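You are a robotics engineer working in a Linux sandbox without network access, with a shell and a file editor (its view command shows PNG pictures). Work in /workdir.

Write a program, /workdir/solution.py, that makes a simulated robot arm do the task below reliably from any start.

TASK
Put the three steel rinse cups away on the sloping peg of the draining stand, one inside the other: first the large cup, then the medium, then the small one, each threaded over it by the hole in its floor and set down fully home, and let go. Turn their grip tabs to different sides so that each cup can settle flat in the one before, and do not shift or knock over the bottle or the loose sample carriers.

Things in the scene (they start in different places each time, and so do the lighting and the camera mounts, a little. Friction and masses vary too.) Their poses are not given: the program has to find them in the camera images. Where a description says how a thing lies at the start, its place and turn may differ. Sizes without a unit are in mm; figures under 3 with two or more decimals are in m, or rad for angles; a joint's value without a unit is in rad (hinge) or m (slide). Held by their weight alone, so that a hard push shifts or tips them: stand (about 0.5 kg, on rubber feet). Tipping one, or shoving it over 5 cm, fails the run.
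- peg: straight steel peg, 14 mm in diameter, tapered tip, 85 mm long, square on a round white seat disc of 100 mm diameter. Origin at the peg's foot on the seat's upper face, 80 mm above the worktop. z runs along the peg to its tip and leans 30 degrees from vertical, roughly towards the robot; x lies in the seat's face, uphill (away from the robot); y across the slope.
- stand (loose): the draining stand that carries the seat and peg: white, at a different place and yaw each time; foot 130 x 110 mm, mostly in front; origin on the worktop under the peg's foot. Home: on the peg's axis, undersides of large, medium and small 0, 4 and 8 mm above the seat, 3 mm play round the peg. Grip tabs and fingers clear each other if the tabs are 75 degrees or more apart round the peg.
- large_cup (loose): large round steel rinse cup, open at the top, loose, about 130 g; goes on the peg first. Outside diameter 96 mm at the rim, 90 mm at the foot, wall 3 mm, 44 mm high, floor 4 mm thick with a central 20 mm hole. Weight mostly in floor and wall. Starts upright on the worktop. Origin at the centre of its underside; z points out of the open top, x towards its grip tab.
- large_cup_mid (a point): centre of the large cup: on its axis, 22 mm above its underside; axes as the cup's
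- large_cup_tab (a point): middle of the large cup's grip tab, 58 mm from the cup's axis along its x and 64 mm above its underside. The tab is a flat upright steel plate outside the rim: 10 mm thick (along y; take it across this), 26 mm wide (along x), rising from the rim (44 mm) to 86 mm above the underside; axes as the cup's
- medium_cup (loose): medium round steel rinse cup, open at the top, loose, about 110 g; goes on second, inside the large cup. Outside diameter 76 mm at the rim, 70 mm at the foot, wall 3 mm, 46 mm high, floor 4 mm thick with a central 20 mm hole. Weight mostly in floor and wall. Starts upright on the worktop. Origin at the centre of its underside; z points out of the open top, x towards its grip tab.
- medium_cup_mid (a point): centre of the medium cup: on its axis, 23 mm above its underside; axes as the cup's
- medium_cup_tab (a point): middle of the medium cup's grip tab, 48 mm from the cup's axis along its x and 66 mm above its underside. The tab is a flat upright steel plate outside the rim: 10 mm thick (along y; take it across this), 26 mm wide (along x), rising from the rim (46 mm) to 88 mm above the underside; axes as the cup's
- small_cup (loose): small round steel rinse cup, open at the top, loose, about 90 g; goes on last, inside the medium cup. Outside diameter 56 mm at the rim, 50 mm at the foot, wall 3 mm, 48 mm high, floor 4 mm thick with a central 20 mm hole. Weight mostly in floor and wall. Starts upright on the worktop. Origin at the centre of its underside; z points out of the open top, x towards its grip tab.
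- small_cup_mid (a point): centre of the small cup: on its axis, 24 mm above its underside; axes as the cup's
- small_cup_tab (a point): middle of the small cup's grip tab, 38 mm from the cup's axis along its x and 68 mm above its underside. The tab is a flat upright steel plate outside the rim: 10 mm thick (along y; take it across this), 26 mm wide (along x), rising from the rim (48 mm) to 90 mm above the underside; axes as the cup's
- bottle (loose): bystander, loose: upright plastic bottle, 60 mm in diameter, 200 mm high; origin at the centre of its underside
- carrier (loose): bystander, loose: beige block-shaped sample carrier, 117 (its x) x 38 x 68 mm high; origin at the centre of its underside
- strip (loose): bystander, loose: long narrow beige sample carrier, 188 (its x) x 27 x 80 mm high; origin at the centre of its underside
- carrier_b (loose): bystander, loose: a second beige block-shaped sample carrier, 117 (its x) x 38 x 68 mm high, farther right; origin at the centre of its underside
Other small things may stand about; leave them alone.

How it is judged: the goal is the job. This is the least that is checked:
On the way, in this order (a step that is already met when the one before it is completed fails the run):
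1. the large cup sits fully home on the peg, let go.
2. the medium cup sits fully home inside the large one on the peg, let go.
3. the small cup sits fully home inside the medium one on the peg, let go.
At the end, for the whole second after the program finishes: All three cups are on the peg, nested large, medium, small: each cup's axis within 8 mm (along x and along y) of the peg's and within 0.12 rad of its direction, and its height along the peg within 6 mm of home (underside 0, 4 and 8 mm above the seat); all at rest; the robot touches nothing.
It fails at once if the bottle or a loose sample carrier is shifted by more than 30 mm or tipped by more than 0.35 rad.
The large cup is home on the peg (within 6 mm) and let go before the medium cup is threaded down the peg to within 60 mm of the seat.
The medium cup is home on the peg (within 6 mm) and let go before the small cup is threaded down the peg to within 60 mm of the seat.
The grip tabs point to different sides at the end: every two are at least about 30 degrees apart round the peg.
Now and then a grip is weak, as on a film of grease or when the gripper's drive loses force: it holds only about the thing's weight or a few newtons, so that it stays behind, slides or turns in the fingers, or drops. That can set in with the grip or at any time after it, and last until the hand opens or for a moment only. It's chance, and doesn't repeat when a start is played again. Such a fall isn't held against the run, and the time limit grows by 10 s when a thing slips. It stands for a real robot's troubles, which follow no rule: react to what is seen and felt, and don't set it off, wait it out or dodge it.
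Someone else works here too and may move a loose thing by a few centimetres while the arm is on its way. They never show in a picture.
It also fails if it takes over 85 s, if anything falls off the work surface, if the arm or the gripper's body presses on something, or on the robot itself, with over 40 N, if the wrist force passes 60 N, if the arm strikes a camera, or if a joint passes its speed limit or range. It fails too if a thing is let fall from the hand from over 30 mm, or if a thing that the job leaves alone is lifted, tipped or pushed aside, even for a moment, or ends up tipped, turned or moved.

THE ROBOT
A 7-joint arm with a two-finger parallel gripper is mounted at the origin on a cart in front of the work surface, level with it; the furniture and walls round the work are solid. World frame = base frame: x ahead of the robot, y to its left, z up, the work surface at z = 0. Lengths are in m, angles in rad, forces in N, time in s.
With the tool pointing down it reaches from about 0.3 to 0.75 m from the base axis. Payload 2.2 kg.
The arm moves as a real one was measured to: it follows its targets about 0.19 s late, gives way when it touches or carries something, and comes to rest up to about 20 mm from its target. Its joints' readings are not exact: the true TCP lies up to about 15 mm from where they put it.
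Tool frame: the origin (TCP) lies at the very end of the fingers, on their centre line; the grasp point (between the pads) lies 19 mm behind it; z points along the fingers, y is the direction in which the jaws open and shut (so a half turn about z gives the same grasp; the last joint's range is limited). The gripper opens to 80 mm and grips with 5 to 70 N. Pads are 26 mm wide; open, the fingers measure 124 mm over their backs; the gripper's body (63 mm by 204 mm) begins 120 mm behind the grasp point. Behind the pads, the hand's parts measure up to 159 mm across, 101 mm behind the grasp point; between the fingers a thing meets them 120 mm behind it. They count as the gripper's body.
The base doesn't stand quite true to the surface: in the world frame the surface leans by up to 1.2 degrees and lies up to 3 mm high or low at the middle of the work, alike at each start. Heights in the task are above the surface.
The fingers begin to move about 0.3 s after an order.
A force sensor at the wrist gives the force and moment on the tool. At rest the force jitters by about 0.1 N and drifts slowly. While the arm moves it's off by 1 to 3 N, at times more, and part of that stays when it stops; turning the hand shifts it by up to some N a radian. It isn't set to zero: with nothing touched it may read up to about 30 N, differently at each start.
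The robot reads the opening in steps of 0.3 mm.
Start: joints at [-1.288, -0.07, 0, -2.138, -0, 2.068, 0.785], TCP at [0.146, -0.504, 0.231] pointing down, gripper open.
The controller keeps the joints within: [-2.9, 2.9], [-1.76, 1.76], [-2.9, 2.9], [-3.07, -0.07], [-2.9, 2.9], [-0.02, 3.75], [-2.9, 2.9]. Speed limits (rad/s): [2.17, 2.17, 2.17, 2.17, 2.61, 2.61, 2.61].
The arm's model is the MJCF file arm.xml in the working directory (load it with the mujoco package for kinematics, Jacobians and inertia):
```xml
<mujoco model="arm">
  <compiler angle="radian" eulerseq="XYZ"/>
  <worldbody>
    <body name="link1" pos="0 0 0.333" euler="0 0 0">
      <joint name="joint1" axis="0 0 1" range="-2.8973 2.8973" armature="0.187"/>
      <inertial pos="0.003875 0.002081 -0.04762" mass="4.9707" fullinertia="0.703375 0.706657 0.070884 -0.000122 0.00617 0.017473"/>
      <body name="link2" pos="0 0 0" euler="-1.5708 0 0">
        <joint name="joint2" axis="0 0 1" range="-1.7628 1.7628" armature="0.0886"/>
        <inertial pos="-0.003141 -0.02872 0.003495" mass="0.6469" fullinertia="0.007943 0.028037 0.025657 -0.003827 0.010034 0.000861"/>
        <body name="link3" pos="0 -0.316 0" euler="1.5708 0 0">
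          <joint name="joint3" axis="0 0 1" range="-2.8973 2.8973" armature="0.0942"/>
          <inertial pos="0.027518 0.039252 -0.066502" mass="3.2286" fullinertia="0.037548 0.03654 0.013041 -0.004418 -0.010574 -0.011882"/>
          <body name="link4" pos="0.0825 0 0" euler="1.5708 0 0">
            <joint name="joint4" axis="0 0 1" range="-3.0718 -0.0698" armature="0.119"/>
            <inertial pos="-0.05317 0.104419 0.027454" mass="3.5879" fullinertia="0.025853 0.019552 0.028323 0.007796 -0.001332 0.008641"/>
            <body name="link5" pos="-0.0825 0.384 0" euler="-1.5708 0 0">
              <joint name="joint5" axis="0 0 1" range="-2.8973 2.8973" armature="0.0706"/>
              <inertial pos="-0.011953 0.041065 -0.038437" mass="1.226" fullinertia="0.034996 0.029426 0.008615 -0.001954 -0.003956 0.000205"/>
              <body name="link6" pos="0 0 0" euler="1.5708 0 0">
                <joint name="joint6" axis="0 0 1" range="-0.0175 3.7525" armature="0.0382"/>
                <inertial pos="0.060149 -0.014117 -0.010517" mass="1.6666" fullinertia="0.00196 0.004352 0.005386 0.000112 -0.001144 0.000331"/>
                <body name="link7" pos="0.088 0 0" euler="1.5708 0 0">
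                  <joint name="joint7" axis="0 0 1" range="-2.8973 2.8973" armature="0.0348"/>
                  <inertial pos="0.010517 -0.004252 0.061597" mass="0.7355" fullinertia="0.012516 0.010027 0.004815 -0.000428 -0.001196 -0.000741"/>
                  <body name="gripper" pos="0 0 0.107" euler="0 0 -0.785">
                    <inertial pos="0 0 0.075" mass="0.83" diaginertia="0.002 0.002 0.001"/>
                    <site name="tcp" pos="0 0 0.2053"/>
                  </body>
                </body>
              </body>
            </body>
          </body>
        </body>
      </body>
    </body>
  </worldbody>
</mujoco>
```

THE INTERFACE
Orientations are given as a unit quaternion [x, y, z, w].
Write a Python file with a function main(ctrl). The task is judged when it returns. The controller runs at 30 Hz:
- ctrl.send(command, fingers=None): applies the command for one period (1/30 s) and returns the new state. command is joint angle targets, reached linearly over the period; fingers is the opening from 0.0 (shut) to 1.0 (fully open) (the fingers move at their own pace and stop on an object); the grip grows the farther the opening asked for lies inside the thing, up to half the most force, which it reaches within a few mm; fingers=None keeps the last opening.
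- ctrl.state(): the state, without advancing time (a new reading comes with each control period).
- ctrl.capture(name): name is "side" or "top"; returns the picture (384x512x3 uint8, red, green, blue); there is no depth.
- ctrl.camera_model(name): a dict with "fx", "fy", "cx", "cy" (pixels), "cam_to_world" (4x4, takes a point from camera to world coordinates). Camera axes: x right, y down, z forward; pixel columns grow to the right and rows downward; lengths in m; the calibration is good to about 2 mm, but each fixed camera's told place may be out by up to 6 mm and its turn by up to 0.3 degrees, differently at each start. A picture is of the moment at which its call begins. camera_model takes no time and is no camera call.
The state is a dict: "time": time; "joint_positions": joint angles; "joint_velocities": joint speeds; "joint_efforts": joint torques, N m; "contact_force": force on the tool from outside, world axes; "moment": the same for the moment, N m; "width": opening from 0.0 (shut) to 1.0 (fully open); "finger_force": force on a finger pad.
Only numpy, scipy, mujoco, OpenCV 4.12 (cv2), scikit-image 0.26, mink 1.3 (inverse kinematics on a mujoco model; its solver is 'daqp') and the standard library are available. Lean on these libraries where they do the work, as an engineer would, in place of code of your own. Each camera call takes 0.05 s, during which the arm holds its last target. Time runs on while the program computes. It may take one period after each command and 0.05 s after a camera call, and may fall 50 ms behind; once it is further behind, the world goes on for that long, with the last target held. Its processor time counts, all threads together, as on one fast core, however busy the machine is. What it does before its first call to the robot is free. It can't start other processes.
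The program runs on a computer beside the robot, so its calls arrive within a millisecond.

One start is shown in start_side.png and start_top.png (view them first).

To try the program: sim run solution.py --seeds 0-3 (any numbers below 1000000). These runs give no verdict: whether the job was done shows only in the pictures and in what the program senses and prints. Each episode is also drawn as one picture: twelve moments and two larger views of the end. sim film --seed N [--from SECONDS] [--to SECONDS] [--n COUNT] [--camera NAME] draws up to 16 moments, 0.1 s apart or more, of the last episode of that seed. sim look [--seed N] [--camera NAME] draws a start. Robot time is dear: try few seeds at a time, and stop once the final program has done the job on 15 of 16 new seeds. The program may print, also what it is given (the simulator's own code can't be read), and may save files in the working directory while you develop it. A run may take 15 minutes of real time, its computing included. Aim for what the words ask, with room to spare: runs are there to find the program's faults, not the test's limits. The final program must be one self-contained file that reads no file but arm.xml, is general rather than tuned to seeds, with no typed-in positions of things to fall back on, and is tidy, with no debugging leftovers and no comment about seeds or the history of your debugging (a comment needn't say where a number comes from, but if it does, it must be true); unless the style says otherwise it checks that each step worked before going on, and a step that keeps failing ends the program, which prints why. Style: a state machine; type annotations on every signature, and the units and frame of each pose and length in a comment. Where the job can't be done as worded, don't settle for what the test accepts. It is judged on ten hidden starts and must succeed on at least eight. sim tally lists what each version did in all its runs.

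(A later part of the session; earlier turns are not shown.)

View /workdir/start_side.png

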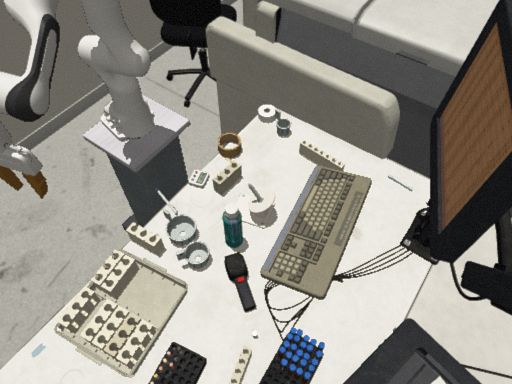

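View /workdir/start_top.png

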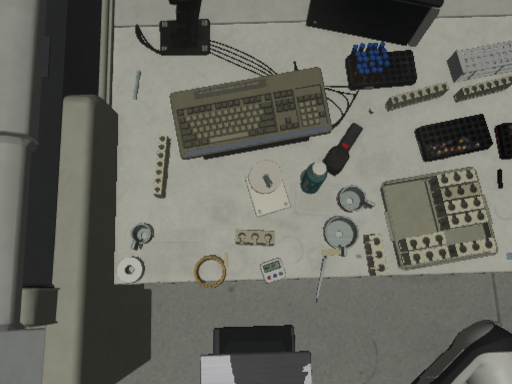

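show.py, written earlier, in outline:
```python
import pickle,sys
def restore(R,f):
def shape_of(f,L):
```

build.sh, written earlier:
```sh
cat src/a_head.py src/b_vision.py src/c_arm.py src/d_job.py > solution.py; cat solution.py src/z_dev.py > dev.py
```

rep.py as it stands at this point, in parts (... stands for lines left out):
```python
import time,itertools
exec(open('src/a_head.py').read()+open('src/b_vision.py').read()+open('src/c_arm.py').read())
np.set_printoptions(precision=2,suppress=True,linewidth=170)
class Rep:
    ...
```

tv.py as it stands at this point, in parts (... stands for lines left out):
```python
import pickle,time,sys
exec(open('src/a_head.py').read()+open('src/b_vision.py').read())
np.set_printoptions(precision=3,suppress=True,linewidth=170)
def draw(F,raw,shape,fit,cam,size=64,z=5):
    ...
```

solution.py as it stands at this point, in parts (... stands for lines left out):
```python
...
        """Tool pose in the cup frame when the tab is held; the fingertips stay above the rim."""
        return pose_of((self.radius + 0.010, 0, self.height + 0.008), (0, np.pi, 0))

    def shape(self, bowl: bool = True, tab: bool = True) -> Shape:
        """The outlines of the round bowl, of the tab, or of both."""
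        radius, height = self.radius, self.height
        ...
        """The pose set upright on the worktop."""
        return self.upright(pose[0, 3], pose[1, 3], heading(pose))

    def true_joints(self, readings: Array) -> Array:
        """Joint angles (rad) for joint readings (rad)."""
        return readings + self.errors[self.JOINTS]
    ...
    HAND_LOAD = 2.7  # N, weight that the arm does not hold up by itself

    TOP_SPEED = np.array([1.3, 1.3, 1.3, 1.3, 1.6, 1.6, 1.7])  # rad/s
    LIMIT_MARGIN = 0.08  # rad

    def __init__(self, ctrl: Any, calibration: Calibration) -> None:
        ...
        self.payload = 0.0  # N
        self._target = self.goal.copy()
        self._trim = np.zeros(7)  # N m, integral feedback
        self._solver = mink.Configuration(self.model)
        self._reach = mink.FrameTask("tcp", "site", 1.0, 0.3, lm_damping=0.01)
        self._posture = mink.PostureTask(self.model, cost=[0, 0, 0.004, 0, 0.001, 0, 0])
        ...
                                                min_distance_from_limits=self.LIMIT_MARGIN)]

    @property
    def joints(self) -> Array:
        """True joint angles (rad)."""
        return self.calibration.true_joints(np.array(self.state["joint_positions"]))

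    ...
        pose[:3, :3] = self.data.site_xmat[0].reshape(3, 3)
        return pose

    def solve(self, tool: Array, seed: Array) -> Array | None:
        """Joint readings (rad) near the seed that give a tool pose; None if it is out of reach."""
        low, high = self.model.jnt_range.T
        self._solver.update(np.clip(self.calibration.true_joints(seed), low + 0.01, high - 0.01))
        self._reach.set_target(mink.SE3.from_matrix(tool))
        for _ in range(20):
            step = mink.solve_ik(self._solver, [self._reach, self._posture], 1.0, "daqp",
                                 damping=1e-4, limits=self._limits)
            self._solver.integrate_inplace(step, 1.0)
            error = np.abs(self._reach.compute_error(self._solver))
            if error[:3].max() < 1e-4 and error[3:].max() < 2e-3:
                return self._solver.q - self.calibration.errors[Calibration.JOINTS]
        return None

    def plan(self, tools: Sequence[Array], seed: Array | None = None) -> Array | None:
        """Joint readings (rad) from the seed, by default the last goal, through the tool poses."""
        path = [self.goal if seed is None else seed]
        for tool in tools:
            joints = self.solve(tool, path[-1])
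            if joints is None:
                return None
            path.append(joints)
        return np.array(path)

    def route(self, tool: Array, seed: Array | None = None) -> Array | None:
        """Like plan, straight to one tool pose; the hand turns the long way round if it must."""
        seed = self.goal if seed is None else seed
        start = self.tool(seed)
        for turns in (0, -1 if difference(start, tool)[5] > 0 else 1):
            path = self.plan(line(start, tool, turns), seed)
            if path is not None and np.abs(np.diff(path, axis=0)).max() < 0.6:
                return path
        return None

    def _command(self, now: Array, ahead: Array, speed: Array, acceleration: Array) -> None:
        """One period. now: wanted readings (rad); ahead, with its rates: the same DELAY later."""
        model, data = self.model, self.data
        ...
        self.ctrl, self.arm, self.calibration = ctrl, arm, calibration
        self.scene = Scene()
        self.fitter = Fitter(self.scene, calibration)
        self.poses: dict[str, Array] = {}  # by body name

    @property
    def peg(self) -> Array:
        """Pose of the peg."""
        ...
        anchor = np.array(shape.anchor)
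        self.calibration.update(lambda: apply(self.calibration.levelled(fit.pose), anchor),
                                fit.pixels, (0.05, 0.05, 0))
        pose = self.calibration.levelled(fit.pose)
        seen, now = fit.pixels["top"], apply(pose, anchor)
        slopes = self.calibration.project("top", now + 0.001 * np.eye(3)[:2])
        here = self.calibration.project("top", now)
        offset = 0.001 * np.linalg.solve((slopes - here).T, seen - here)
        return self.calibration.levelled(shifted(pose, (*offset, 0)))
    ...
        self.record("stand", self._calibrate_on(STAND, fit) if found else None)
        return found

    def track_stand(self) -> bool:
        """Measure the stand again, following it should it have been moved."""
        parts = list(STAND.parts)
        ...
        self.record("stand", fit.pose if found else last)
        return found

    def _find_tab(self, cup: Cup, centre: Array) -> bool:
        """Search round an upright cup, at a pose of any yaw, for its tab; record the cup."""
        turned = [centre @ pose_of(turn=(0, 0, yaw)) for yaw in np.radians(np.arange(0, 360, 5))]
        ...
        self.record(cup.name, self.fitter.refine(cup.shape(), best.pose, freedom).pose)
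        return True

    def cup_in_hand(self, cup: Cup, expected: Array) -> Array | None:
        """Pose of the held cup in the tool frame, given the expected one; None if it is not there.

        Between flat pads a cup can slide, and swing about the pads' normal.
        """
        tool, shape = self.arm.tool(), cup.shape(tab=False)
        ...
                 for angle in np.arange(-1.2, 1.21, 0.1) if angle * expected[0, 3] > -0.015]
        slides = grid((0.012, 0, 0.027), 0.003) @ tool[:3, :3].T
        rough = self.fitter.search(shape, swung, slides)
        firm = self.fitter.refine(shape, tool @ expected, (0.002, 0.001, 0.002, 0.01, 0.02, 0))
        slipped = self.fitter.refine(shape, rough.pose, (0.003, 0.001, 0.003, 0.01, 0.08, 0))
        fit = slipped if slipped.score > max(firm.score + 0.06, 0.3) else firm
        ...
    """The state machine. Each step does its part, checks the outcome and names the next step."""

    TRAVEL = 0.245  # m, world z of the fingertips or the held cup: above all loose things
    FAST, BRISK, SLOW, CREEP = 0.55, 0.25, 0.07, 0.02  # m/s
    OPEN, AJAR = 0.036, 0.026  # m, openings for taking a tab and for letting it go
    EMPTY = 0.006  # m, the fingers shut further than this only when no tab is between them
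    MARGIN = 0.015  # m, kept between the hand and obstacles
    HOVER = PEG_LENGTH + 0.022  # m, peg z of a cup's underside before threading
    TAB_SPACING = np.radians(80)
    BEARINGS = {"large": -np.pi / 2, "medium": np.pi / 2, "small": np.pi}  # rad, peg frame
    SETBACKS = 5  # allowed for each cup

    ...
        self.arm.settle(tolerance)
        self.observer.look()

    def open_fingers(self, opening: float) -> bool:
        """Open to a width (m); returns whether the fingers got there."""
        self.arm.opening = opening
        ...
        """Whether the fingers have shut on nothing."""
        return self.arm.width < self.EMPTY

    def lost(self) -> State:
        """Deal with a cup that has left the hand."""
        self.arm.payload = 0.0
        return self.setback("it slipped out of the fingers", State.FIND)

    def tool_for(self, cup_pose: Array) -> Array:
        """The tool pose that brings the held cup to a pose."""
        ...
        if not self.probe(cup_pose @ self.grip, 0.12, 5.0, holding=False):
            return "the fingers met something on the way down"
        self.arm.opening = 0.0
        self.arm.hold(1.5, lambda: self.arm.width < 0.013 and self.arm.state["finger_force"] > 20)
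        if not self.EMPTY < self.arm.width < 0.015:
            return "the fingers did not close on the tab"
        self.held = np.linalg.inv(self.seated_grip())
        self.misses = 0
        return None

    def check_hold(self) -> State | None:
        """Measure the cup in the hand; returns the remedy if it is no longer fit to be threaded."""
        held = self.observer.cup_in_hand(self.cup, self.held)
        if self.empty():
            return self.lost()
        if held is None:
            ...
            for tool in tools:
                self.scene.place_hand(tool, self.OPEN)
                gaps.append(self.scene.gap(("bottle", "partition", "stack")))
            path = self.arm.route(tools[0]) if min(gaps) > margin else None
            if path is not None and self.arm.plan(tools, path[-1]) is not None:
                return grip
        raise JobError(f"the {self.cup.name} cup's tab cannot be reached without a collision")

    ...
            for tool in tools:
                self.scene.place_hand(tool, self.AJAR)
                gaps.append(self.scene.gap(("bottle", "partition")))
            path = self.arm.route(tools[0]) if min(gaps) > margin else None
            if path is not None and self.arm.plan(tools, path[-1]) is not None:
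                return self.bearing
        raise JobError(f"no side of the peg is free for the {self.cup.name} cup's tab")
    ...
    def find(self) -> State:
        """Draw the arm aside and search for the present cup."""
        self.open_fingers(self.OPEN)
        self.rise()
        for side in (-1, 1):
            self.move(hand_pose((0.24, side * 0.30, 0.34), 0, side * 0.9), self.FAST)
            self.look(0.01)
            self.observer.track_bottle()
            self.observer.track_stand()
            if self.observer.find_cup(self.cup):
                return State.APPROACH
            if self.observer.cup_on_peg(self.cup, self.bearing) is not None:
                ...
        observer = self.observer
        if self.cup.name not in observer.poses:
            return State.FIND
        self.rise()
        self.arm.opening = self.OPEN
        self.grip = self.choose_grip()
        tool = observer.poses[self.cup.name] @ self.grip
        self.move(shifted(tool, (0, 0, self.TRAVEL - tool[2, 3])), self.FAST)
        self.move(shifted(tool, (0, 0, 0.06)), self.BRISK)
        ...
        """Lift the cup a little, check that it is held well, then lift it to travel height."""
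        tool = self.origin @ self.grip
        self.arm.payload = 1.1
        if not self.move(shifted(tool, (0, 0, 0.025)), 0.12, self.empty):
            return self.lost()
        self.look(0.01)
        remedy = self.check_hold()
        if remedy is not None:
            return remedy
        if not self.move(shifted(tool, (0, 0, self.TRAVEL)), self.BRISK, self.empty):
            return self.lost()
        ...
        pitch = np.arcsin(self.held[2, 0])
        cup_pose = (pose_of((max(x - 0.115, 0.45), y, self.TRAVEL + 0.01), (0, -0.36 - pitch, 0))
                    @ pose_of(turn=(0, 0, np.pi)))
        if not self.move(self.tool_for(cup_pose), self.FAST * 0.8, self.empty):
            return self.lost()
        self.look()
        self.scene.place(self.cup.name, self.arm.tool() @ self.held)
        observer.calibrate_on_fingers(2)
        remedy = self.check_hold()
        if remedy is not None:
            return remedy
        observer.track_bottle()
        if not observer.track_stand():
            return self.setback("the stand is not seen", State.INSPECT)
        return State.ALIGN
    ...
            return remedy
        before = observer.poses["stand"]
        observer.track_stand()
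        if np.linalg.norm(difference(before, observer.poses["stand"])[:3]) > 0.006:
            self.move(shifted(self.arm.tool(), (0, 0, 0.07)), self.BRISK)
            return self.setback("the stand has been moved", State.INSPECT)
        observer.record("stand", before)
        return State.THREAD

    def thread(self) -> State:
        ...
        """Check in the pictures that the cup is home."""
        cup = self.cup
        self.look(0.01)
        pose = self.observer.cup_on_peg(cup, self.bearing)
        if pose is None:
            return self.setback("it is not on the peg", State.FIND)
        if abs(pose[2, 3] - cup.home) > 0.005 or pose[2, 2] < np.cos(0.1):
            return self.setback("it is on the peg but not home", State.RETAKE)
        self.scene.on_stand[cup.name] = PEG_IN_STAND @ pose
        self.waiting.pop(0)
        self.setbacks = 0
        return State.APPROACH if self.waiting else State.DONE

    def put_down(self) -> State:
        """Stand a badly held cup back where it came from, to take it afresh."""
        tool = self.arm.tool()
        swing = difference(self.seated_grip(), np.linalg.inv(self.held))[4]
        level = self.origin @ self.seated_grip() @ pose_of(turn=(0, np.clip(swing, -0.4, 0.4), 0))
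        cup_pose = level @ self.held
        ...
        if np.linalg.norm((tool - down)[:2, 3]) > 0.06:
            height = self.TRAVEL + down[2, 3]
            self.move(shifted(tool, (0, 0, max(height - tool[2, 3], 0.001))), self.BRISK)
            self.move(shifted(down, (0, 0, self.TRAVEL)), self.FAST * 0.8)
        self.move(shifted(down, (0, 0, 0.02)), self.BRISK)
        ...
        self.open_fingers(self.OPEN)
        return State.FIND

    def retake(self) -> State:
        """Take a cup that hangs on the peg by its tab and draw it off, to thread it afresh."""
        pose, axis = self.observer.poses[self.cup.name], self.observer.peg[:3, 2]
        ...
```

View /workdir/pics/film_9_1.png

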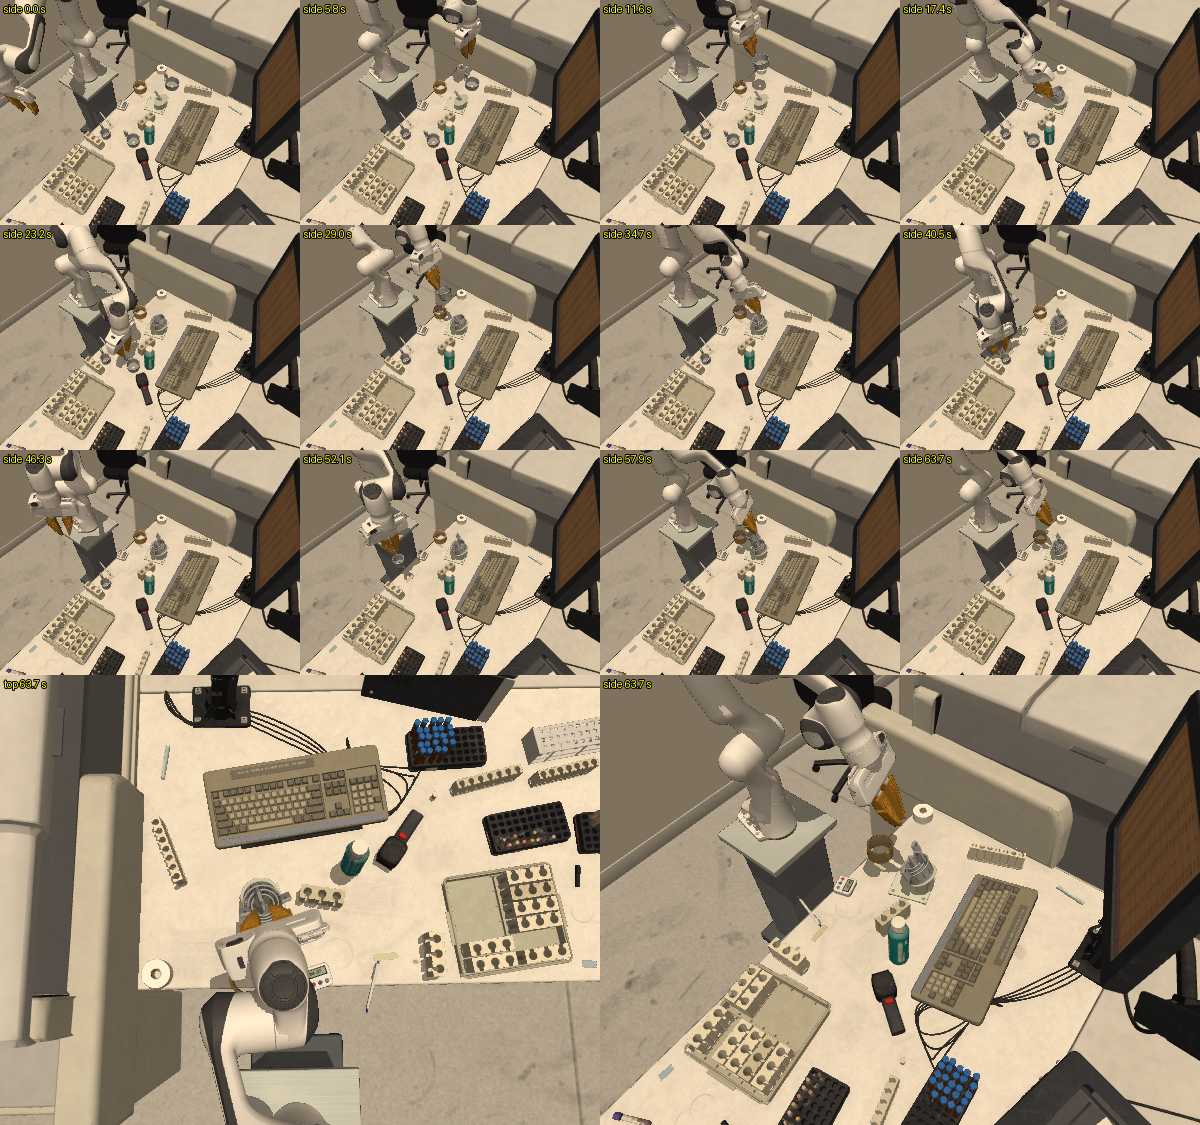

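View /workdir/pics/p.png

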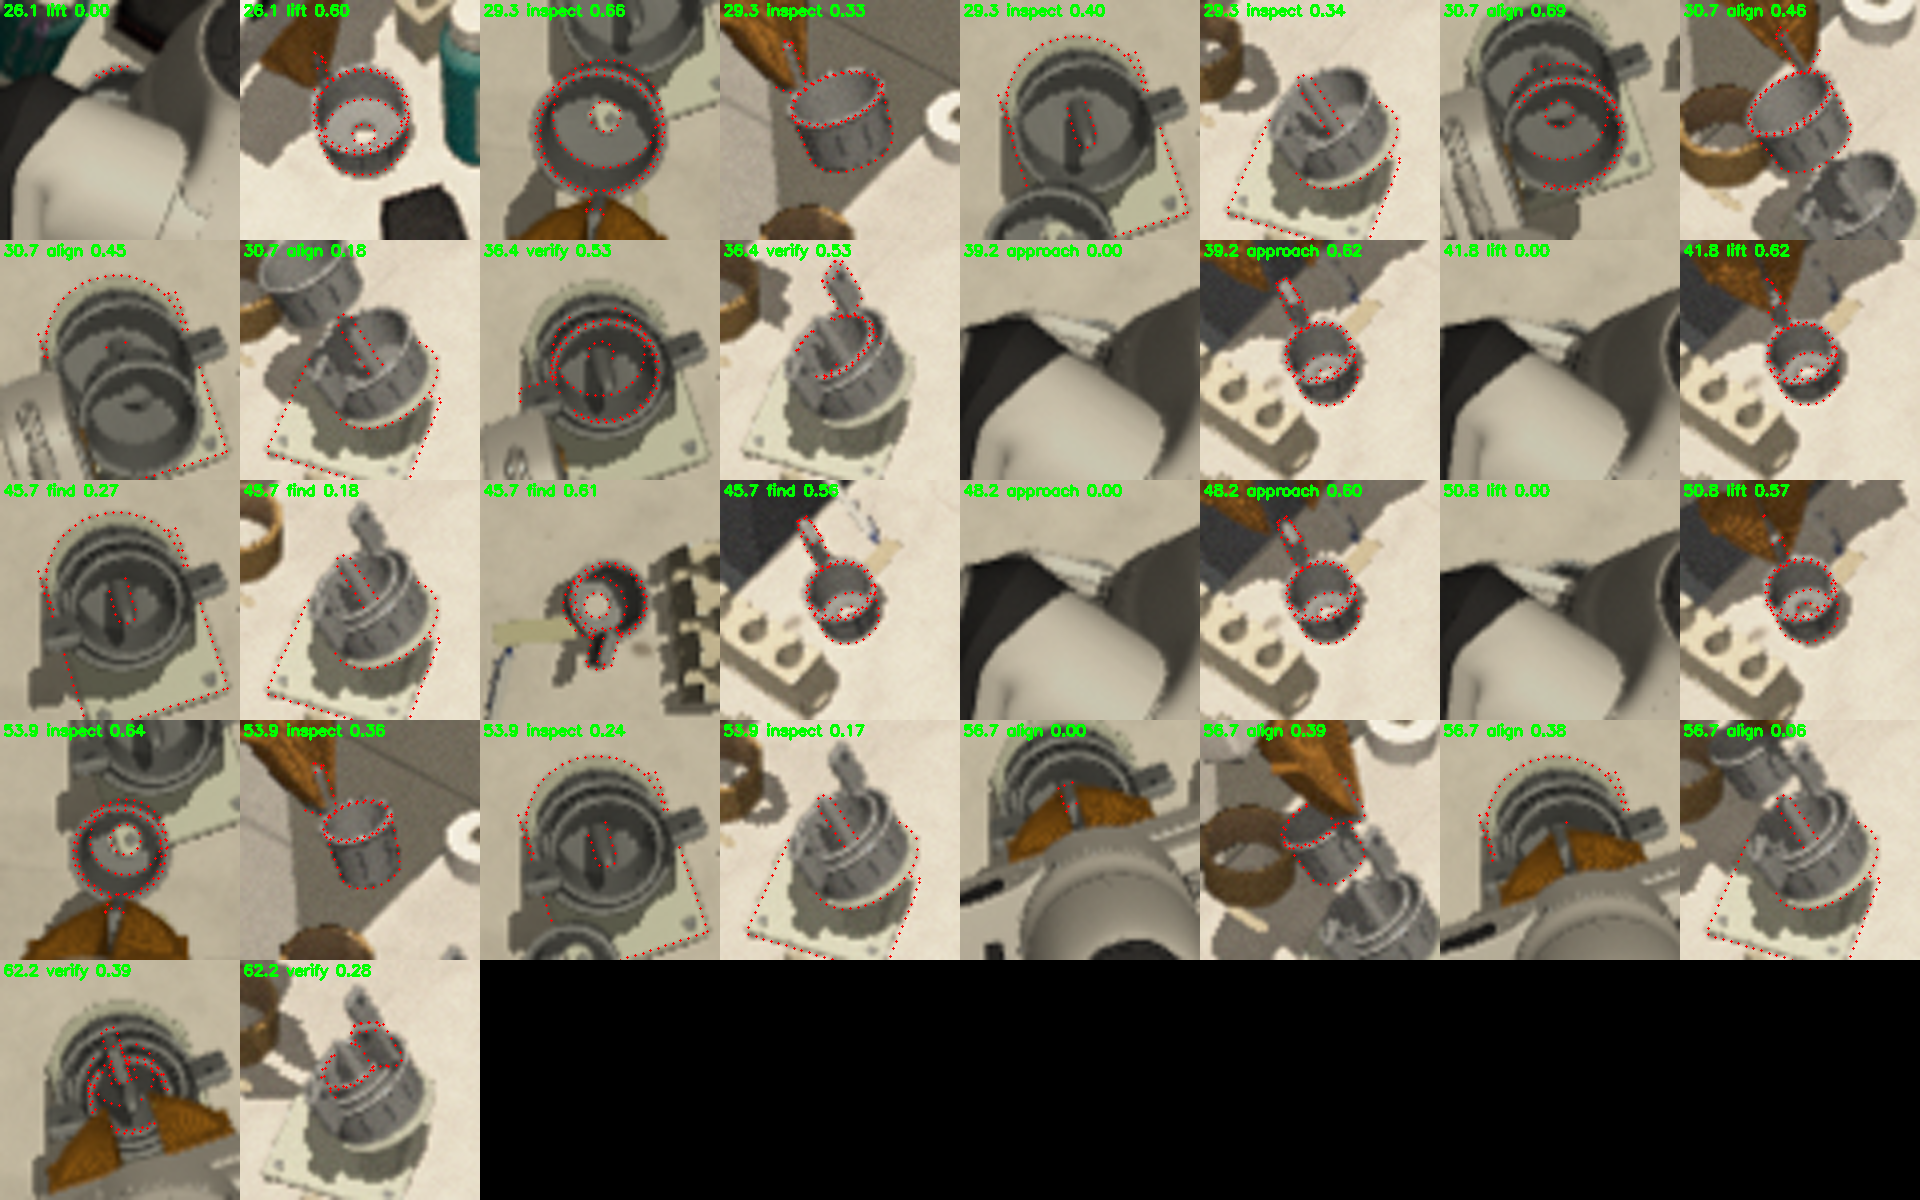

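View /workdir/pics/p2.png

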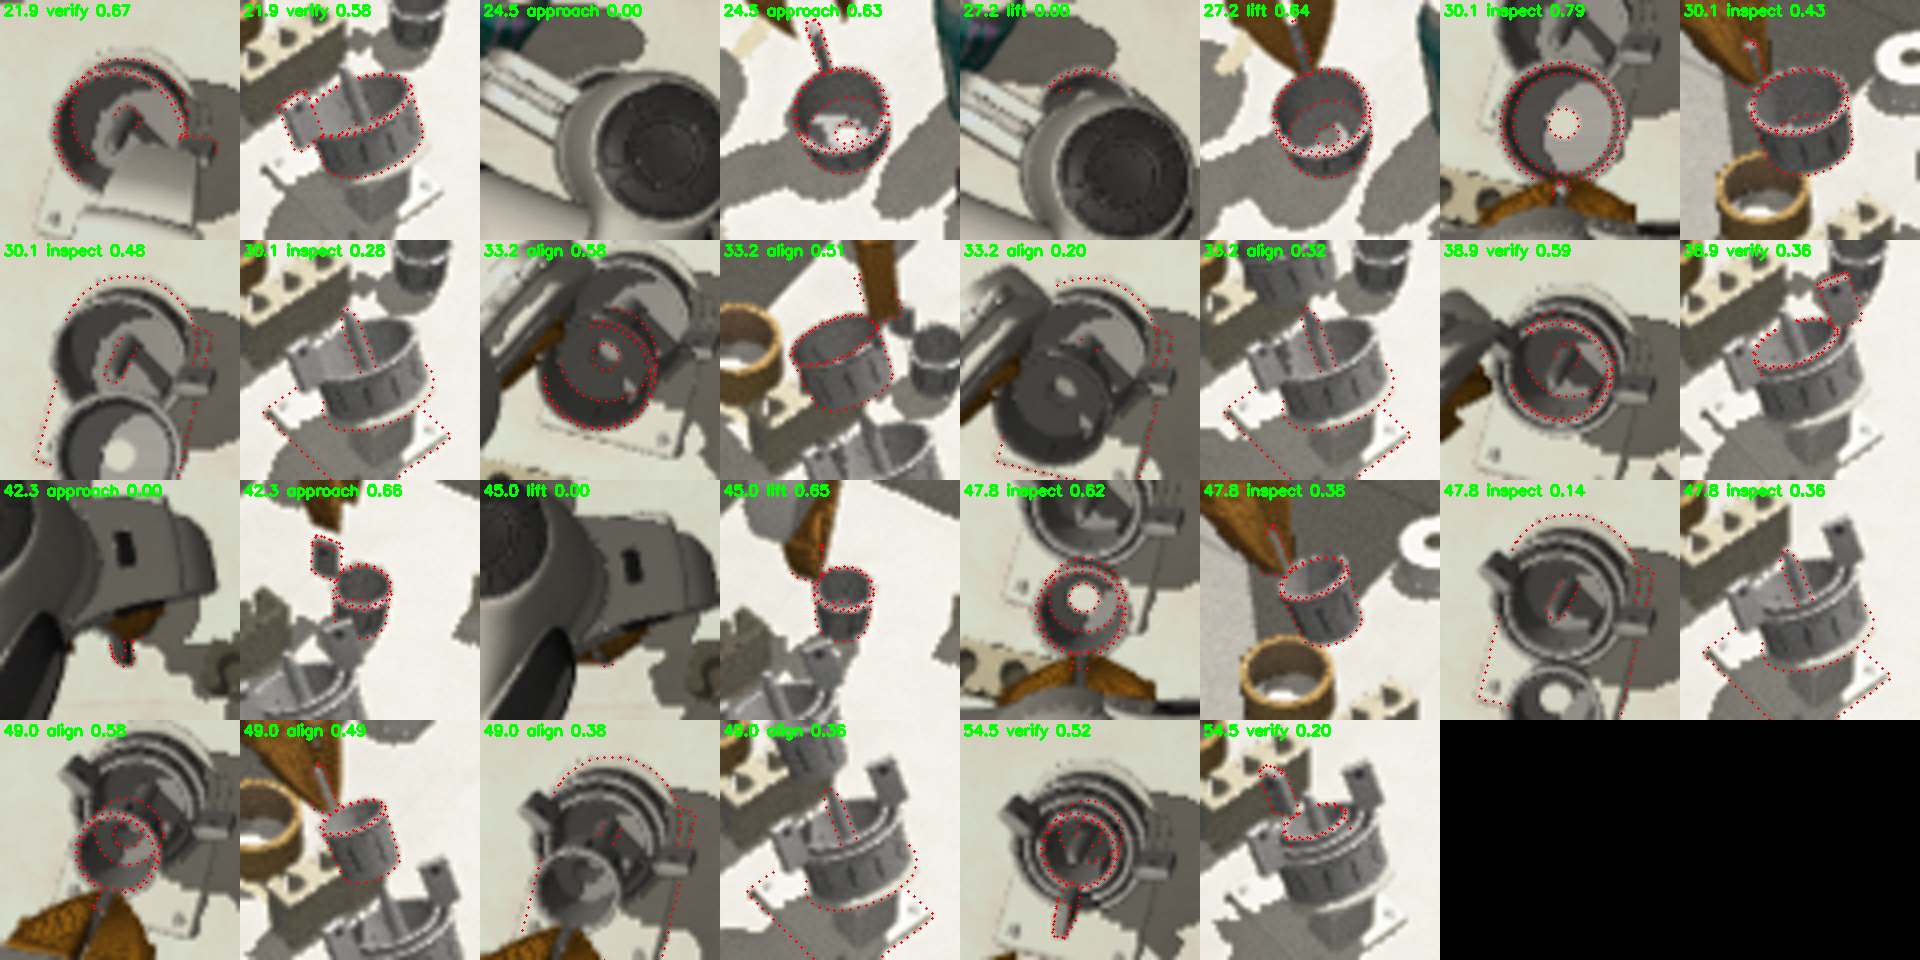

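```bash
cd /workdir; cat > t5.py <<'E'
from show import *
np.set_printoptions(precision=2,suppress=True,linewidth=200)
for tag in('336249','321843','336109'):
    R=pickle.load(open(f'data/r{tag}.pkl','rb'))
    for L in R['looks']:
        if L['state'][0] in('inspect','align'): print(tag,L['state'],L['s']['joint_positions'],L['s']['finger_force'],L['s']['width']*80)
R=pickle.load(open(f'data/r336109.pkl','rb'))
for z in R['steps']:
    if 40.3<z[2]['time']<42.5: print(f"{z[2]['time']:.2f}",z[1],round(z[2]['width']*80,1),round(z[2]['finger_force'],1),z[2]['contact_force'],z[2]['moment'])
E
python t5.py
```

```text
336249 ('inspect', 11.4833, 'large') [-0.29 -0.93  0.22 -2.8   0.27  2.24  0.53] 34.98940827586921 8.236521739130435
336249 ('align', 13.1917, 'large') [-0.14 -0.53  0.06 -2.86 -0.2   2.85 -0.39] 34.999022483825684 8.236521739130435
336249 ('inspect', 28.0667, 'medium') [ 0.36 -0.95 -0.37 -2.77 -0.41  2.21  1.05] 34.99549984931946 8.236521739130435
336249 ('align', 29.825, 'medium') [-1.07 -0.95  1.21 -2.55  1.05  2.42  2.81] 34.99823212623596 8.236521739130435
321843 ('inspect', 13.775, 'large') [ 0.05 -0.66  0.04 -2.66 -0.02  2.37  0.89] 34.98396277427673 8.236521739130435
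321843 ('align', 15.1083, 'large') [ 0.1  -0.32 -0.12 -2.65 -0.48  2.84 -0.13] 34.9789806897752 8.236521739130435
321843 ('inspect', 28.725, 'medium') [-0.06 -0.62  0.14 -2.59  0.07  2.34  0.81] 34.998820424079895 8.236521739130435
321843 ('align', 30.3417, 'medium') [-1.3  -1.    1.39 -2.24  0.91  2.22  2.82] 34.99969124794006 8.236521739130435
321843 ('inspect', 46.4917, 'small') [-1.52 -1.69  0.89 -2.48  1.36  1.31 -0.06] 34.99268710613251 8.236521739130435
321843 ('align', 47.9667, 'small') [-1.25 -1.69  1.28 -2.58  1.6   1.79  0.34] 34.99254584312439 8.236521739130435
336109 ('inspect', 10.9333, 'large') [ 0.29 -0.8  -0.01 -2.74 -0.15  2.29  1.15] 34.845835492014885 8.236521739130435
336109 ('align', 12.5833, 'large') [ 0.59 -0.44 -0.69 -2.69 -0.2   2.84 -1.02] 34.864913541823626 8.236521739130435
336109 ('inspect', 27.5917, 'medium') [-0.02 -0.79  0.26 -2.71  0.14  2.3   0.91] 34.99147295951843 8.236521739130435
336109 ('align', 29.5, 'medium') [-0.07 -0.44  0.34 -2.75  0.49  2.84  1.91] 34.99055743217468 8.236521739130435
336109 ('inspect', 52.325, 'small') [-0.09 -0.77  0.3  -2.68  0.19  2.29  0.86] 34.999966621398926 7.942360248447203
336109 ('align', 54.0917, 'small') [ 0.51 -0.35 -0.42 -2.56 -0.1   2.7  -2.5 ] 34.99995768070221 7.942360248447203
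40.33 0.44999999999999996 35.9 0.0 [ 3.15 -6.68 -4.82] [ 0.02  0.13 -0.06]
40.36 0.44999999999999996 35.9 0.0 [ 3.13 -6.97 -4.69] [ 0.01  0.12 -0.07]
40.39 0.0 35.9 0.0 [ 3.27 -6.71 -4.46] [ 0.01  0.1  -0.06]
40.42 0.0 35.9 0.0 [ 3.23 -6.82 -4.58] [-0.    0.12 -0.06]
40.46 0.0 35.9 0.0 [ 3.35 -6.82 -4.51] [ 0.01  0.1  -0.06]
40.49 0.0 35.9 0.0 [ 3.21 -6.84 -4.64] [-0.    0.11 -0.06]
40.52 0.0 35.9 0.0 [ 3.33 -6.7  -4.7 ] [ 0.01  0.11 -0.06]
40.56 0.0 35.9 0.0 [ 3.29 -6.95 -4.57] [ 0.    0.1  -0.07]
40.59 0.0 35.9 0.0 [ 3.19 -6.77 -4.61] [ 0.01  0.1  -0.07]
40.62 0.0 35.9 0.0 [ 3.45 -6.75 -4.55] [ 0.    0.09 -0.06]
40.66 0.0 35.9 0.0 [ 3.24 -6.88 -4.65] [-0.    0.11 -0.06]
40.69 0.0 35.0 0.0 [ 3.26 -6.78 -4.52] [ 0.01  0.09 -0.06]
40.73 0.0 32.7 0.0 [ 3.14 -6.86 -4.59] [ 0.    0.11 -0.07]
40.76 0.0 29.7 0.0 [ 3.33 -6.71 -4.53] [ 0.01  0.1  -0.06]
40.79 0.0 26.8 0.0 [ 3.32 -6.75 -4.64] [ 0.    0.1  -0.06]
40.83 0.0 23.5 0.0 [ 3.35 -6.67 -4.49] [ 0.01  0.11 -0.06]
40.86 0.0 20.3 0.0 [ 3.24 -6.8  -4.5 ] [ 0.01  0.11 -0.05]
40.89 0.0 17.1 0.0 [ 3.29 -6.68 -4.63] [ 0.01  0.11 -0.06]
40.92 0.0 13.8 0.0 [ 3.34 -6.68 -4.44] [ 0.01  0.11 -0.06]
40.96 0.0 10.6 0.0 [ 3.28 -6.72 -4.51] [ 0.    0.11 -0.06]
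40.99 0.0 8.2 35.1 [ 3.38 -6.64 -4.15] [ 0.02  0.08 -0.04]
41.02 0.0 8.2 35.0 [ 3.23 -6.63 -4.27] [-0.01  0.13 -0.06]
41.06 0.0 8.2 35.0 [ 3.33 -6.68 -4.3 ] [-0.03  0.12 -0.05]
41.09 0.0 8.2 35.0 [ 3.46 -6.63 -4.32] [ 0.02  0.1  -0.05]
41.12 0.0 8.2 35.0 [ 3.55 -6.77 -4.68] [-0.01  0.11 -0.06]
41.16 0.0 9.1 14.5 [ 3.35 -6.72 -5.56] [-0.    0.15 -0.07]
41.19 0.0 9.7 5.0 [ 3.57 -6.92 -5.81] [-0.03  0.12 -0.07]
41.23 0.0 9.7 3.4 [ 3.49 -7.26 -5.85] [-0.05  0.11 -0.06]
41.26 0.0 9.7 3.1 [ 3.53 -7.15 -5.82] [-0.04  0.11 -0.07]
41.29 0.0 9.7 3.1 [ 4.3  -6.85 -5.4 ] [-0.03  0.11 -0.07]
41.33 0.0 9.7 3.0 [ 3.69 -6.77 -5.03] [-0.03  0.11 -0.07]
41.36 0.0 9.7 3.0 [ 4.01 -6.85 -4.07] [-0.03  0.1  -0.07]
41.39 0.0 9.7 3.0 [ 3.31 -6.92 -3.69] [-0.03  0.1  -0.06]
41.42 0.0 9.7 3.0 [ 3.38 -6.95 -3.4 ] [-0.03  0.09 -0.06]
41.46 0.0 9.7 3.0 [ 3.38 -7.23 -3.02] [-0.01  0.1  -0.06]
41.49 0.0 9.7 3.0 [ 3.61 -7.   -3.95] [ 0.    0.1  -0.06]
41.52 0.0 9.7 3.0 [ 3.72 -7.08 -4.  ] [-0.    0.08 -0.05]
41.56 0.0 9.4 3.0 [ 3.6  -6.9  -4.26] [ 0.03  0.1  -0.06]
41.59 0.0 9.4 3.0 [ 3.32 -7.02 -4.89] [ 0.    0.12 -0.06]
41.62 0.0 9.4 3.0 [ 3.36 -7.07 -5.23] [ 0.    0.12 -0.06]
41.66 0.0 9.4 3.0 [ 3.4  -6.6  -5.38] [ 0.02  0.09 -0.06]
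41.69 0.0 9.4 3.0 [ 3.04 -6.72 -4.93] [ 0.01  0.1  -0.06]
41.73 0.0 9.4 3.0 [ 3.32 -6.7  -4.73] [ 0.02  0.1  -0.05]
41.76 0.0 9.4 3.0 [ 3.25 -6.92 -4.68] [ 0.03  0.11 -0.06]
41.79 0.0 9.4 3.0 [ 3.37 -6.99 -4.49] [ 0.01  0.08 -0.06]
41.98 0.0 9.4 3.0 [ 3.48 -6.91 -4.7 ] [ 0.    0.12 -0.05]
42.01 0.0 9.4 3.0 [ 3.38 -6.83 -4.68] [ 0.    0.12 -0.06]
42.04 0.0 9.4 3.0 [ 3.42 -6.76 -4.87] [-0.    0.11 -0.06]
42.08 0.0 9.4 3.0 [ 3.64 -7.11 -5.19] [-0.01  0.06 -0.06]
42.11 0.0 9.4 3.0 [ 3.72 -7.25 -5.58] [-0.01  0.05 -0.06]
42.14 0.0 9.4 3.0 [ 3.35 -6.91 -5.36] [ 0.01  0.08 -0.06]
42.17 0.0 9.1 3.0 [ 3.69 -7.   -5.17] [ 0.02  0.09 -0.06]
42.21 0.0 9.1 3.0 [ 3.49 -7.23 -5.04] [ 0.02  0.1  -0.06]
42.24 0.0 8.5 3.0 [ 3.44 -7.   -4.67] [ 0.04  0.13 -0.06]
42.27 0.0 7.1 2.9 [ 4.24 -6.9  -4.11] [ 0.04  0.14 -0.06]
42.31 0.0 3.5 0.0 [ 4.18 -7.02 -3.26] [ 0.02  0.17 -0.05]
42.34 0.0 1.8 0.0 [ 3.55 -6.74 -3.95] [ 0.03  0.18 -0.06]
42.38 0.0 0.9 0.0 [ 3.05 -6.66 -3.69] [ 0.03  0.2  -0.06]
42.41 0.0 0.6 0.0 [ 2.69 -6.77 -3.79] [ 0.03  0.2  -0.06]
42.44 0.0 0.6 0.0 [ 2.88 -6.85 -3.96] [ 0.04  0.18 -0.06]
42.48 0.0 0.6 0.0 [ 3.37 -7.06 -4.43] [ 0.03  0.19 -0.06]
```

```bash
cd /workdir; python - <<'E'
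s=open('src/c_arm.py').read()
a=s.index("        self._solver = mink");b=s.index("    @property\n    def joints")
s=s[:a]+'''        unlimited = mujoco.MjModel.from_xml_path("arm.xml")
        unlimited.jnt_limited[:] = 0  # limits are checked afterwards, so they never twist the elbow
        self._solver = mink.Configuration(unlimited)
        self._reach = mink.FrameTask("tcp", "site", 100.0, 30.0, lm_damping=0.002)
        self._posture = mink.PostureTask(unlimited, cost=[0, 0, 0.3, 0, 0.15, 0, 0])
        self._posture.set_target(np.zeros(7))

'''+s[b:]
a=s.index("        low, high = self.model.jnt_range.T\n");b=s.index("    def plan(")
s=s[:a]+'''        low, high = self.model.jnt_range.T
        self._solver.update(self.calibration.true_joints(seed))
        self._reach.set_target(mink.SE3.from_matrix(tool))
        for _ in range(15):
            step = mink.solve_ik(self._solver, [self._reach, self._posture], 1.0, "daqp",
                                 damping=0.01, limits=[])
            self._solver.integrate_inplace(step, 1.0)
            if np.abs(step).max() < 0.002:
                break
        joints, error = self._solver.q, np.abs(self._reach.compute_error(self._solver))
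        if error.max() > 1e-3 or min((joints - low).min(), (high - joints).min()) < margin:
            return None
        return joints - self.calibration.errors[Calibration.JOINTS]

'''+s[b:]
s=s.replace('''    def solve(self, tool: Array, seed: Array) -> Array | None:
        """Joint readings (rad) near the seed that give a tool pose; None if it is out of reach."""''','''    def solve(self, tool: Array, seed: Array, margin: float) -> Array | None:
        """Joint readings (rad) near the seed for a tool pose, a margin (rad) inside the limits."""''')
s=s.replace('''    def plan(self, tools: Sequence[Array], seed: Array | None = None) -> Array | None:
        """Joint readings (rad) from the seed, by default the last goal, through the tool poses."""
        path = [self.goal if seed is None else seed]
        for tool in tools:
            joints = self.solve(tool, path[-1])''','''    def plan(self, tools: Sequence[Array], seed: Array, margin: float) -> Array | None:
        """Joint readings (rad) from the seed through the tool poses; None if out of reach."""
        path = [seed]
        for tool in tools:
            joints = self.solve(tool, path[-1], margin)''')
s=s.replace('''    def route(self, tool: Array, seed: Array | None = None) -> Array | None:
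        """Like plan, straight to one tool pose; the hand turns the long way round if it must."""
        seed = self.goal if seed is None else seed
        start = self.tool(seed)''','''    def route(self, tool: Array) -> Array | None:
        """A plan from the last goal straight to a tool pose; the hand may turn the long way."""
        start = self.tool(self.goal)''').replace("self.plan(line(start, tool, turns), seed)","self.plan(line(start, tool, turns), self.goal, self.LIMIT_MARGIN)")
s=s.replace('''    def _command(''','''    def can_reach(self, tools: Sequence[Array]) -> bool:
        """Whether the arm can go through the tool poses with room left for corrections."""
        path = self.route(tools[0])
        return path is not None and self.plan(tools, path[-1], 2 * self.LIMIT_MARGIN) is not None

    def _command(''').replace("LIMIT_MARGIN = 0.08","LIMIT_MARGIN = 0.06")
open('src/c_arm.py','w').write(s)

s=open('src/b_vision.py').read()
s=s.replace('''    def true_joints(''','''    def triangulated(self, pose: Array, anchor: Sequence[float], pixels: dict[str, Array],
                     axes: Array) -> Array:
        """The pose moved along the axes (world) so that its anchor (m) shows at the pixels."""
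        point = apply(pose, np.array(anchor))
        here = np.concatenate([self.project(name, point) for name in pixels])
        nearby = np.hstack([self.project(name, point + 0.001 * axes) for name in pixels])
        steps = np.linalg.lstsq((nearby - here).T, np.concatenate(list(pixels.values())) - here)[0]
        return shifted(pose, 0.001 * steps @ axes)

    def true_joints(''')
open('src/b_vision.py','w').write(s)

s=open('src/d_job.py').read()
a=s.index("        pose = self.calibration.levelled(fit.pose)\n        seen");b=s.index("    def _scan")
s=s[:a]+'''        pose = self.calibration.levelled(fit.pose)
        return self.calibration.triangulated(pose, shape.anchor, fit.pixels, pose[:3, :2].T)

'''+s[b:]
s=s.replace('''# by body name
''','''# by body name
        self._stand_pixels: dict[str, Array] = {}  # where the cameras last saw the stand well
''')
a=s.index("    def track_stand");b=s.index("    def _find_tab")
s=s[:a]+'''    def track_stand(self, afresh: bool) -> bool:
        """Check the stand's pose; returns whether it is seen.

        The pose is measured anew if asked for or if the stand has moved. Otherwise the last
        measurement is kept, as cups on the peg or over it make the view poorer.
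        """
        calibration = self.calibration
        parts = list(STAND.parts)
        for cup in CUPS:
            if cup.name in self.scene.on_stand:
                parts += [replace(part, corners=apply(self.scene.on_stand[cup.name], part.corners))
                          for part in cup.shape().parts if not part.side]
        shape, last = replace(STAND, parts=tuple(parts)), self.poses["stand"]
        if len(self._stand_pixels) == len(CAMERAS):
            last = calibration.triangulated(last, STAND.anchor, self._stand_pixels, np.eye(3))
        turned = [last @ pose_of(turn=(0, 0, yaw)) for yaw in (0, -0.15, 0.15)]
        rough = self.fitter.search(shape, turned, grid((0.06, 0.06, 0), 0.003))
        there = self.fitter.refine(shape, last, (0.003, 0.003, 0.002, 0, 0, 0.015))
        other = self.fitter.refine(shape, rough.pose, (0.003, 0.003, 0.002, 0, 0, 0.1))
        fit = other if other.score > max(there.score + 0.05, 0.3) else there
        seen = fit.score > 0.2
        if seen and (afresh or np.linalg.norm(difference(last, fit.pose)[:3]) > 0.004):
            last, self._stand_pixels = fit.pose, fit.pixels
            if len(fit.pixels) == len(CAMERAS):
                last = calibration.triangulated(last, STAND.anchor, fit.pixels, np.eye(3))
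        self.record("stand", last)
        return seen

'''+s[b:]
s=s.replace('''expected: Array) -> Array | None:
        """Pose of the held cup in the tool frame, given the expected one; None if it is not there.

        Between''','''expected: Array, play: float) -> Array | None:
        """Pose of the held cup in the tool frame; None if it is not there.

        Unless it has slipped, it is at the expected pose (tool frame), give or take the play (m).
        Between''').replace("(0.002, 0.001, 0.002, 0.01, 0.02, 0))","play * np.array([1, 0.5, 1, 4, 10, 0]))")
s=s.replace('''            path = self.arm.route(tools[0]) if min(gaps) > margin else None
            if path is not None and self.arm.plan(tools, path[-1]) is not None:
''','''            if min(gaps) > margin and self.arm.can_reach(tools):
''')
s=s.replace('''{"large": -np.pi / 2, "medium": np.pi / 2, "small": np.pi}  # rad, peg frame''','''{"large": -1.25, "medium": 1.90, "small": -2.80}  # rad, preferred tab sides''')
s=s.replace("self.observer.track_stand()","self.observer.track_stand(afresh=False)")
s=s.replace("if not observer.track_stand():","if not observer.track_stand(afresh=not self.scene.on_stand or self.misses > 0):")
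s=s.replace("        observer.track_stand()\n","        observer.track_stand(afresh=False)\n").replace('[:3]) > 0.006:','[:3]) > 0.003:').replace('''        observer.record("stand", before)
''','')
# grip monitoring
s=s.replace('''    def lost(self) -> State:
        """Deal with a cup that has left the hand."""
        self.arm.payload = 0.0
        return self.setback("it slipped out of the fingers", State.FIND)
''','''    def failing(self) -> bool:
        """Whether the fingers have lost the tab or their force."""
        return self.empty() or self.arm.state["finger_force"] < self.FIRM

    def lost(self) -> State:
        """The remedy for a failing grip."""
        if self.empty():
            return self.setback("it slipped out of the fingers", State.FIND)
        return self.setback("the grip has gone weak", State.PUT_DOWN)
''')
s=s.replace("    EMPTY = 0.006 ","    FIRM = 15.0  # N on a pad: less than this is a weak grip\n    EMPTY = 0.005 ")
s=s.replace(", self.empty):",", self.failing):")
s=s.replace('''self.arm.state["finger_force"] > 20)''','''not self.failing())''')
s=s.replace('''        self.held = np.linalg.inv(self.seated_grip())
        self.misses = 0
        return None''','''        self.held = np.linalg.inv(self.seated_grip())
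        self.misses = 0
        return "the grip is weak" if self.failing() else None''')
s=s.replace("def check_hold(self) ->","def check_hold(self, play: float) ->").replace('''        """Measure the cup in the hand; returns the remedy if it is no longer fit to be threaded."""
        held = self.observer.cup_in_hand(self.cup, self.held)
        if self.empty():''','''        """Measure the cup in the hand, known to about a play (m); returns a remedy if needed."""
        held = self.observer.cup_in_hand(self.cup, self.held, play)
        if self.failing():''')
for p in("0.002","0.002","0.0006"): s=s.replace("self.check_hold()",f"self.check_hold({p})",1)
a=s.index('''        tool = self.arm.tool()
        swing''');b=s.index("    def retake")
s=s[:a]+'''        tool, grip = self.arm.tool(), self.seated_grip()
        start = self.origin @ self.grip
        if np.linalg.norm((tool - start)[:2, 3]) > 0.03:
            above = shifted(start, (0, 0, self.TRAVEL))
            (self.move(shifted(tool, (0, 0, above[2, 3] - tool[2, 3])), self.BRISK, self.empty)
             and self.move(above, self.CARRY, self.empty))
        if not self.empty() and self.arm.tool()[2, 3] > start[2, 3] + 0.05:
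            self.move(shifted(start, (0, 0, 0.045)), self.BRISK, self.empty)
        self.look(0.01)
        held = self.observer.cup_in_hand(self.cup, self.held, 0.002)
        if not self.empty():
            self.held = self.held if held is None else held
            swing = np.clip(difference(grip, np.linalg.inv(self.held))[4], -0.4, 0.4)
            down = start @ pose_of(turn=(0, swing, 0))
            cup_pose = down @ self.held
            lowest = apply(cup_pose, ring(self.cup.radius, 0))[:, 2].min() - self.origin[2, 3]
            down = shifted(down, (*(self.origin - cup_pose)[:2, 3], -lowest - 0.012))
            if not self.arm.can_reach([down]):
                down = shifted(start, (0, 0, -0.005))
            self.probe(down, 0.05, 4.0, holding=True)
        return State.FIND

'''+s[b:]
s=s.replace("FAST, BRISK, SLOW, CREEP = 0.55, 0.25,","FAST, CARRY, BRISK, SLOW, CREEP = 0.55, 0.45, 0.28,").replace("self.FAST * 0.8","self.CARRY")
s=s.replace('''        pose = self.observer.cup_on_peg(cup, self.bearing)
        if pose is None:
            return self.setback("it is not on the peg", State.FIND)
        if abs(pose[2, 3] - cup.home) > 0.005 or pose[2, 2] < np.cos(0.1):
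''','''        pose = self.observer.cup_on_peg(cup, self.bearing)
        if not cup.is_home(pose):
            self.step_aside(-1)
            self.observer.track_stand(afresh=False)
            pose = self.observer.cup_on_peg(cup, self.bearing)
        if pose is None:
            return self.setback("it is not on the peg", State.FIND)
        if not cup.is_home(pose):
''')
s=s.replace('''        self.rise()
        for side in (-1, 1):
            self.move(hand_pose((0.24, side * 0.30, 0.34), 0, side * 0.9), self.FAST)
            self.look(0.01)
''','''        nearer = 1 if self.arm.tool()[1, 3] > 0 else -1
        for side in (nearer, -nearer):
            self.step_aside(side)
''')
s=s.replace('''    def open_fingers(''','''    def step_aside(self, side: int) -> None:
        """Take the empty hand out of the cameras' way, to the left (+1) or right (-1), and look."""
        self.rise()
        self.move(hand_pose((0.25, side * 0.25, 0.32), 0, side * 0.6), self.FAST)
        self.look(0.01)

    def open_fingers(''')
open('src/d_job.py','w').write(s)
s=open('src/b_vision.py').read()
s=s.replace('''    def shape(self, bowl''','''    def is_home(self, pose: Array | None) -> bool:
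        """Whether a measured pose (peg frame) has the cup sitting flat on its seat."""
        return (pose is not None and abs(pose[2, 3] - self.home) < 0.0045
                and np.hypot(*pose[:2, 3]) < 0.007 and pose[2, 2] > np.cos(0.08))

    def shape(self, bowl''')
open('src/b_vision.py','w').write(s)
E
sh build.sh; cat > t6.py <<'E'
exec(open('solution.py').read())
import time
np.set_printoptions(precision=2,suppress=True,linewidth=200)
class C:
    def state(s): return dict(joint_positions=np.array([0,-.07,0,-2.138,0,2.068,.785]),width=1)
A=Arm(C(),Calibration({}));q0=A.goal.copy();t=time.process_time()
for x in(.54,.57,.62,.70):
  for y,yaw in((-.1,.4),(-.1,-.4),(0,0),(.12,.4),(.12,-.4)):
    o=[];qs=[]
    for cup in CUPS:
        held=np.linalg.inv(cup.grasp);A.goal=q0
        P=A.route(pose_of((max(x-.115,.45),y,.255),(0,-.36,0))@pose_of(turn=(0,0,np.pi))@cup.grasp)
        if P is None: o.append('noinsp');continue
        A.goal=P[-1];peg=pose_of((x,y,0),(0,0,yaw))@PEG_IN_STAND
        o.append(''.join('.#'[A.can_reach([peg@pose_of((0,0,h),(0,0,b))@cup.grasp for h in(.107,.05,0)])] for b in np.radians(np.arange(0,360,10))))
        P=A.route(peg@pose_of((0,0,.107),(0,0,Job.BEARINGS[cup.name]))@cup.grasp);qs.append(None if P is None else P[-1])
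    print(x,y,yaw,*o,qs[1])
print(time.process_time()-t)
E
OMP_NUM_THREADS=1 python t6.py
```

```text
0.54 -0.1 0.4 .#############################...... ##############################...... ##############################...... [-0.24 -0.57 -0.12 -2.82  0.55  2.58  0.85]
0.54 -0.1 -0.4 #######...................########## #######........#.........########### #######........###......############ [-0.1  -0.53  0.11 -2.83 -0.4   2.77  2.78]
0.54 0 0 ####......................########## ###.......##.............########### ###......###.............########### [ 0.08 -0.64  0.04 -2.95 -0.11  2.82  2.24]
0.54 0.12 0.4 ......######..........#############. ......######.........#############.. .....#########......##############.. [ 0.31 -0.62 -0.05 -2.93  0.13  2.83  1.77]
0.54 0.12 -0.4 ###########......################### ###########......################### ###########......################### [ 0.5  -0.28  0.06 -2.55 -0.68  2.46 -2.8 ]
0.57 -0.1 0.4 .##############################..... ###############################..... ###############################..... [-0.21 -0.46 -0.11 -2.74  0.59  2.61  0.84]
0.57 -0.1 -0.4 #######.........#################### #######........##################### #######.......###################### [-0.1  -0.42  0.1  -2.74 -0.45  2.78  2.82]
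0.57 0 0 ####.........#.........############# ###........#####.....############### ###.......########################## [ 0.07 -0.52  0.04 -2.86 -0.12  2.86  2.24]
0.57 0.12 0.4 .....##############################. .....#############################.. .....#############################.. [ 0.3  -0.5  -0.06 -2.85  0.18  2.86  1.72]
0.57 0.12 -0.4 ###########......################### ###########......################### ###########......################### [ 0.48 -0.21  0.05 -2.47 -0.69  2.48 -2.82]
0.62 -0.1 0.4 .##############################..... .##############################..... ###############################..... [-0.2  -0.3  -0.08 -2.6   0.64  2.63  0.84]
0.62 -0.1 -0.4 #######........#.################### #######.......##.################### #######.......###################### None
0.62 0 0 ####.......####..###..############## ###.......########################## ###......########################### [ 0.05 -0.35  0.03 -2.72 -0.14  2.89  2.24]
0.62 0.12 0.4 .....###############.#.############. .....###############.##############. .....##############################. [ 0.29 -0.33 -0.06 -2.7   0.25  2.88  1.63]
0.62 0.12 -0.4 ###########......################### ###########.....#################### ###########.....#################### None
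0.7 -0.1 0.4 .###############################.... .###############################.... .###############################.... [-0.21 -0.07 -0.02 -2.36  0.65  2.63  0.87]
0.7 -0.1 -0.4 #######......###.################### #######......###.################### #######......####################### None
0.7 0 0 ###......########################### ###.....############################ ###.....############################ [ 0.06 -0.11  0.01 -2.47 -0.14  2.89  2.23]
0.7 0.12 0.4 .....###############.############### ....################.############### ....###############################. [ 0.23 -0.1  -0.02 -2.45  0.34  2.85  1.53]
0.7 0.12 -0.4 ##########.....##################### ##########.....##################### ##########.....##################### None
14.228621618
```

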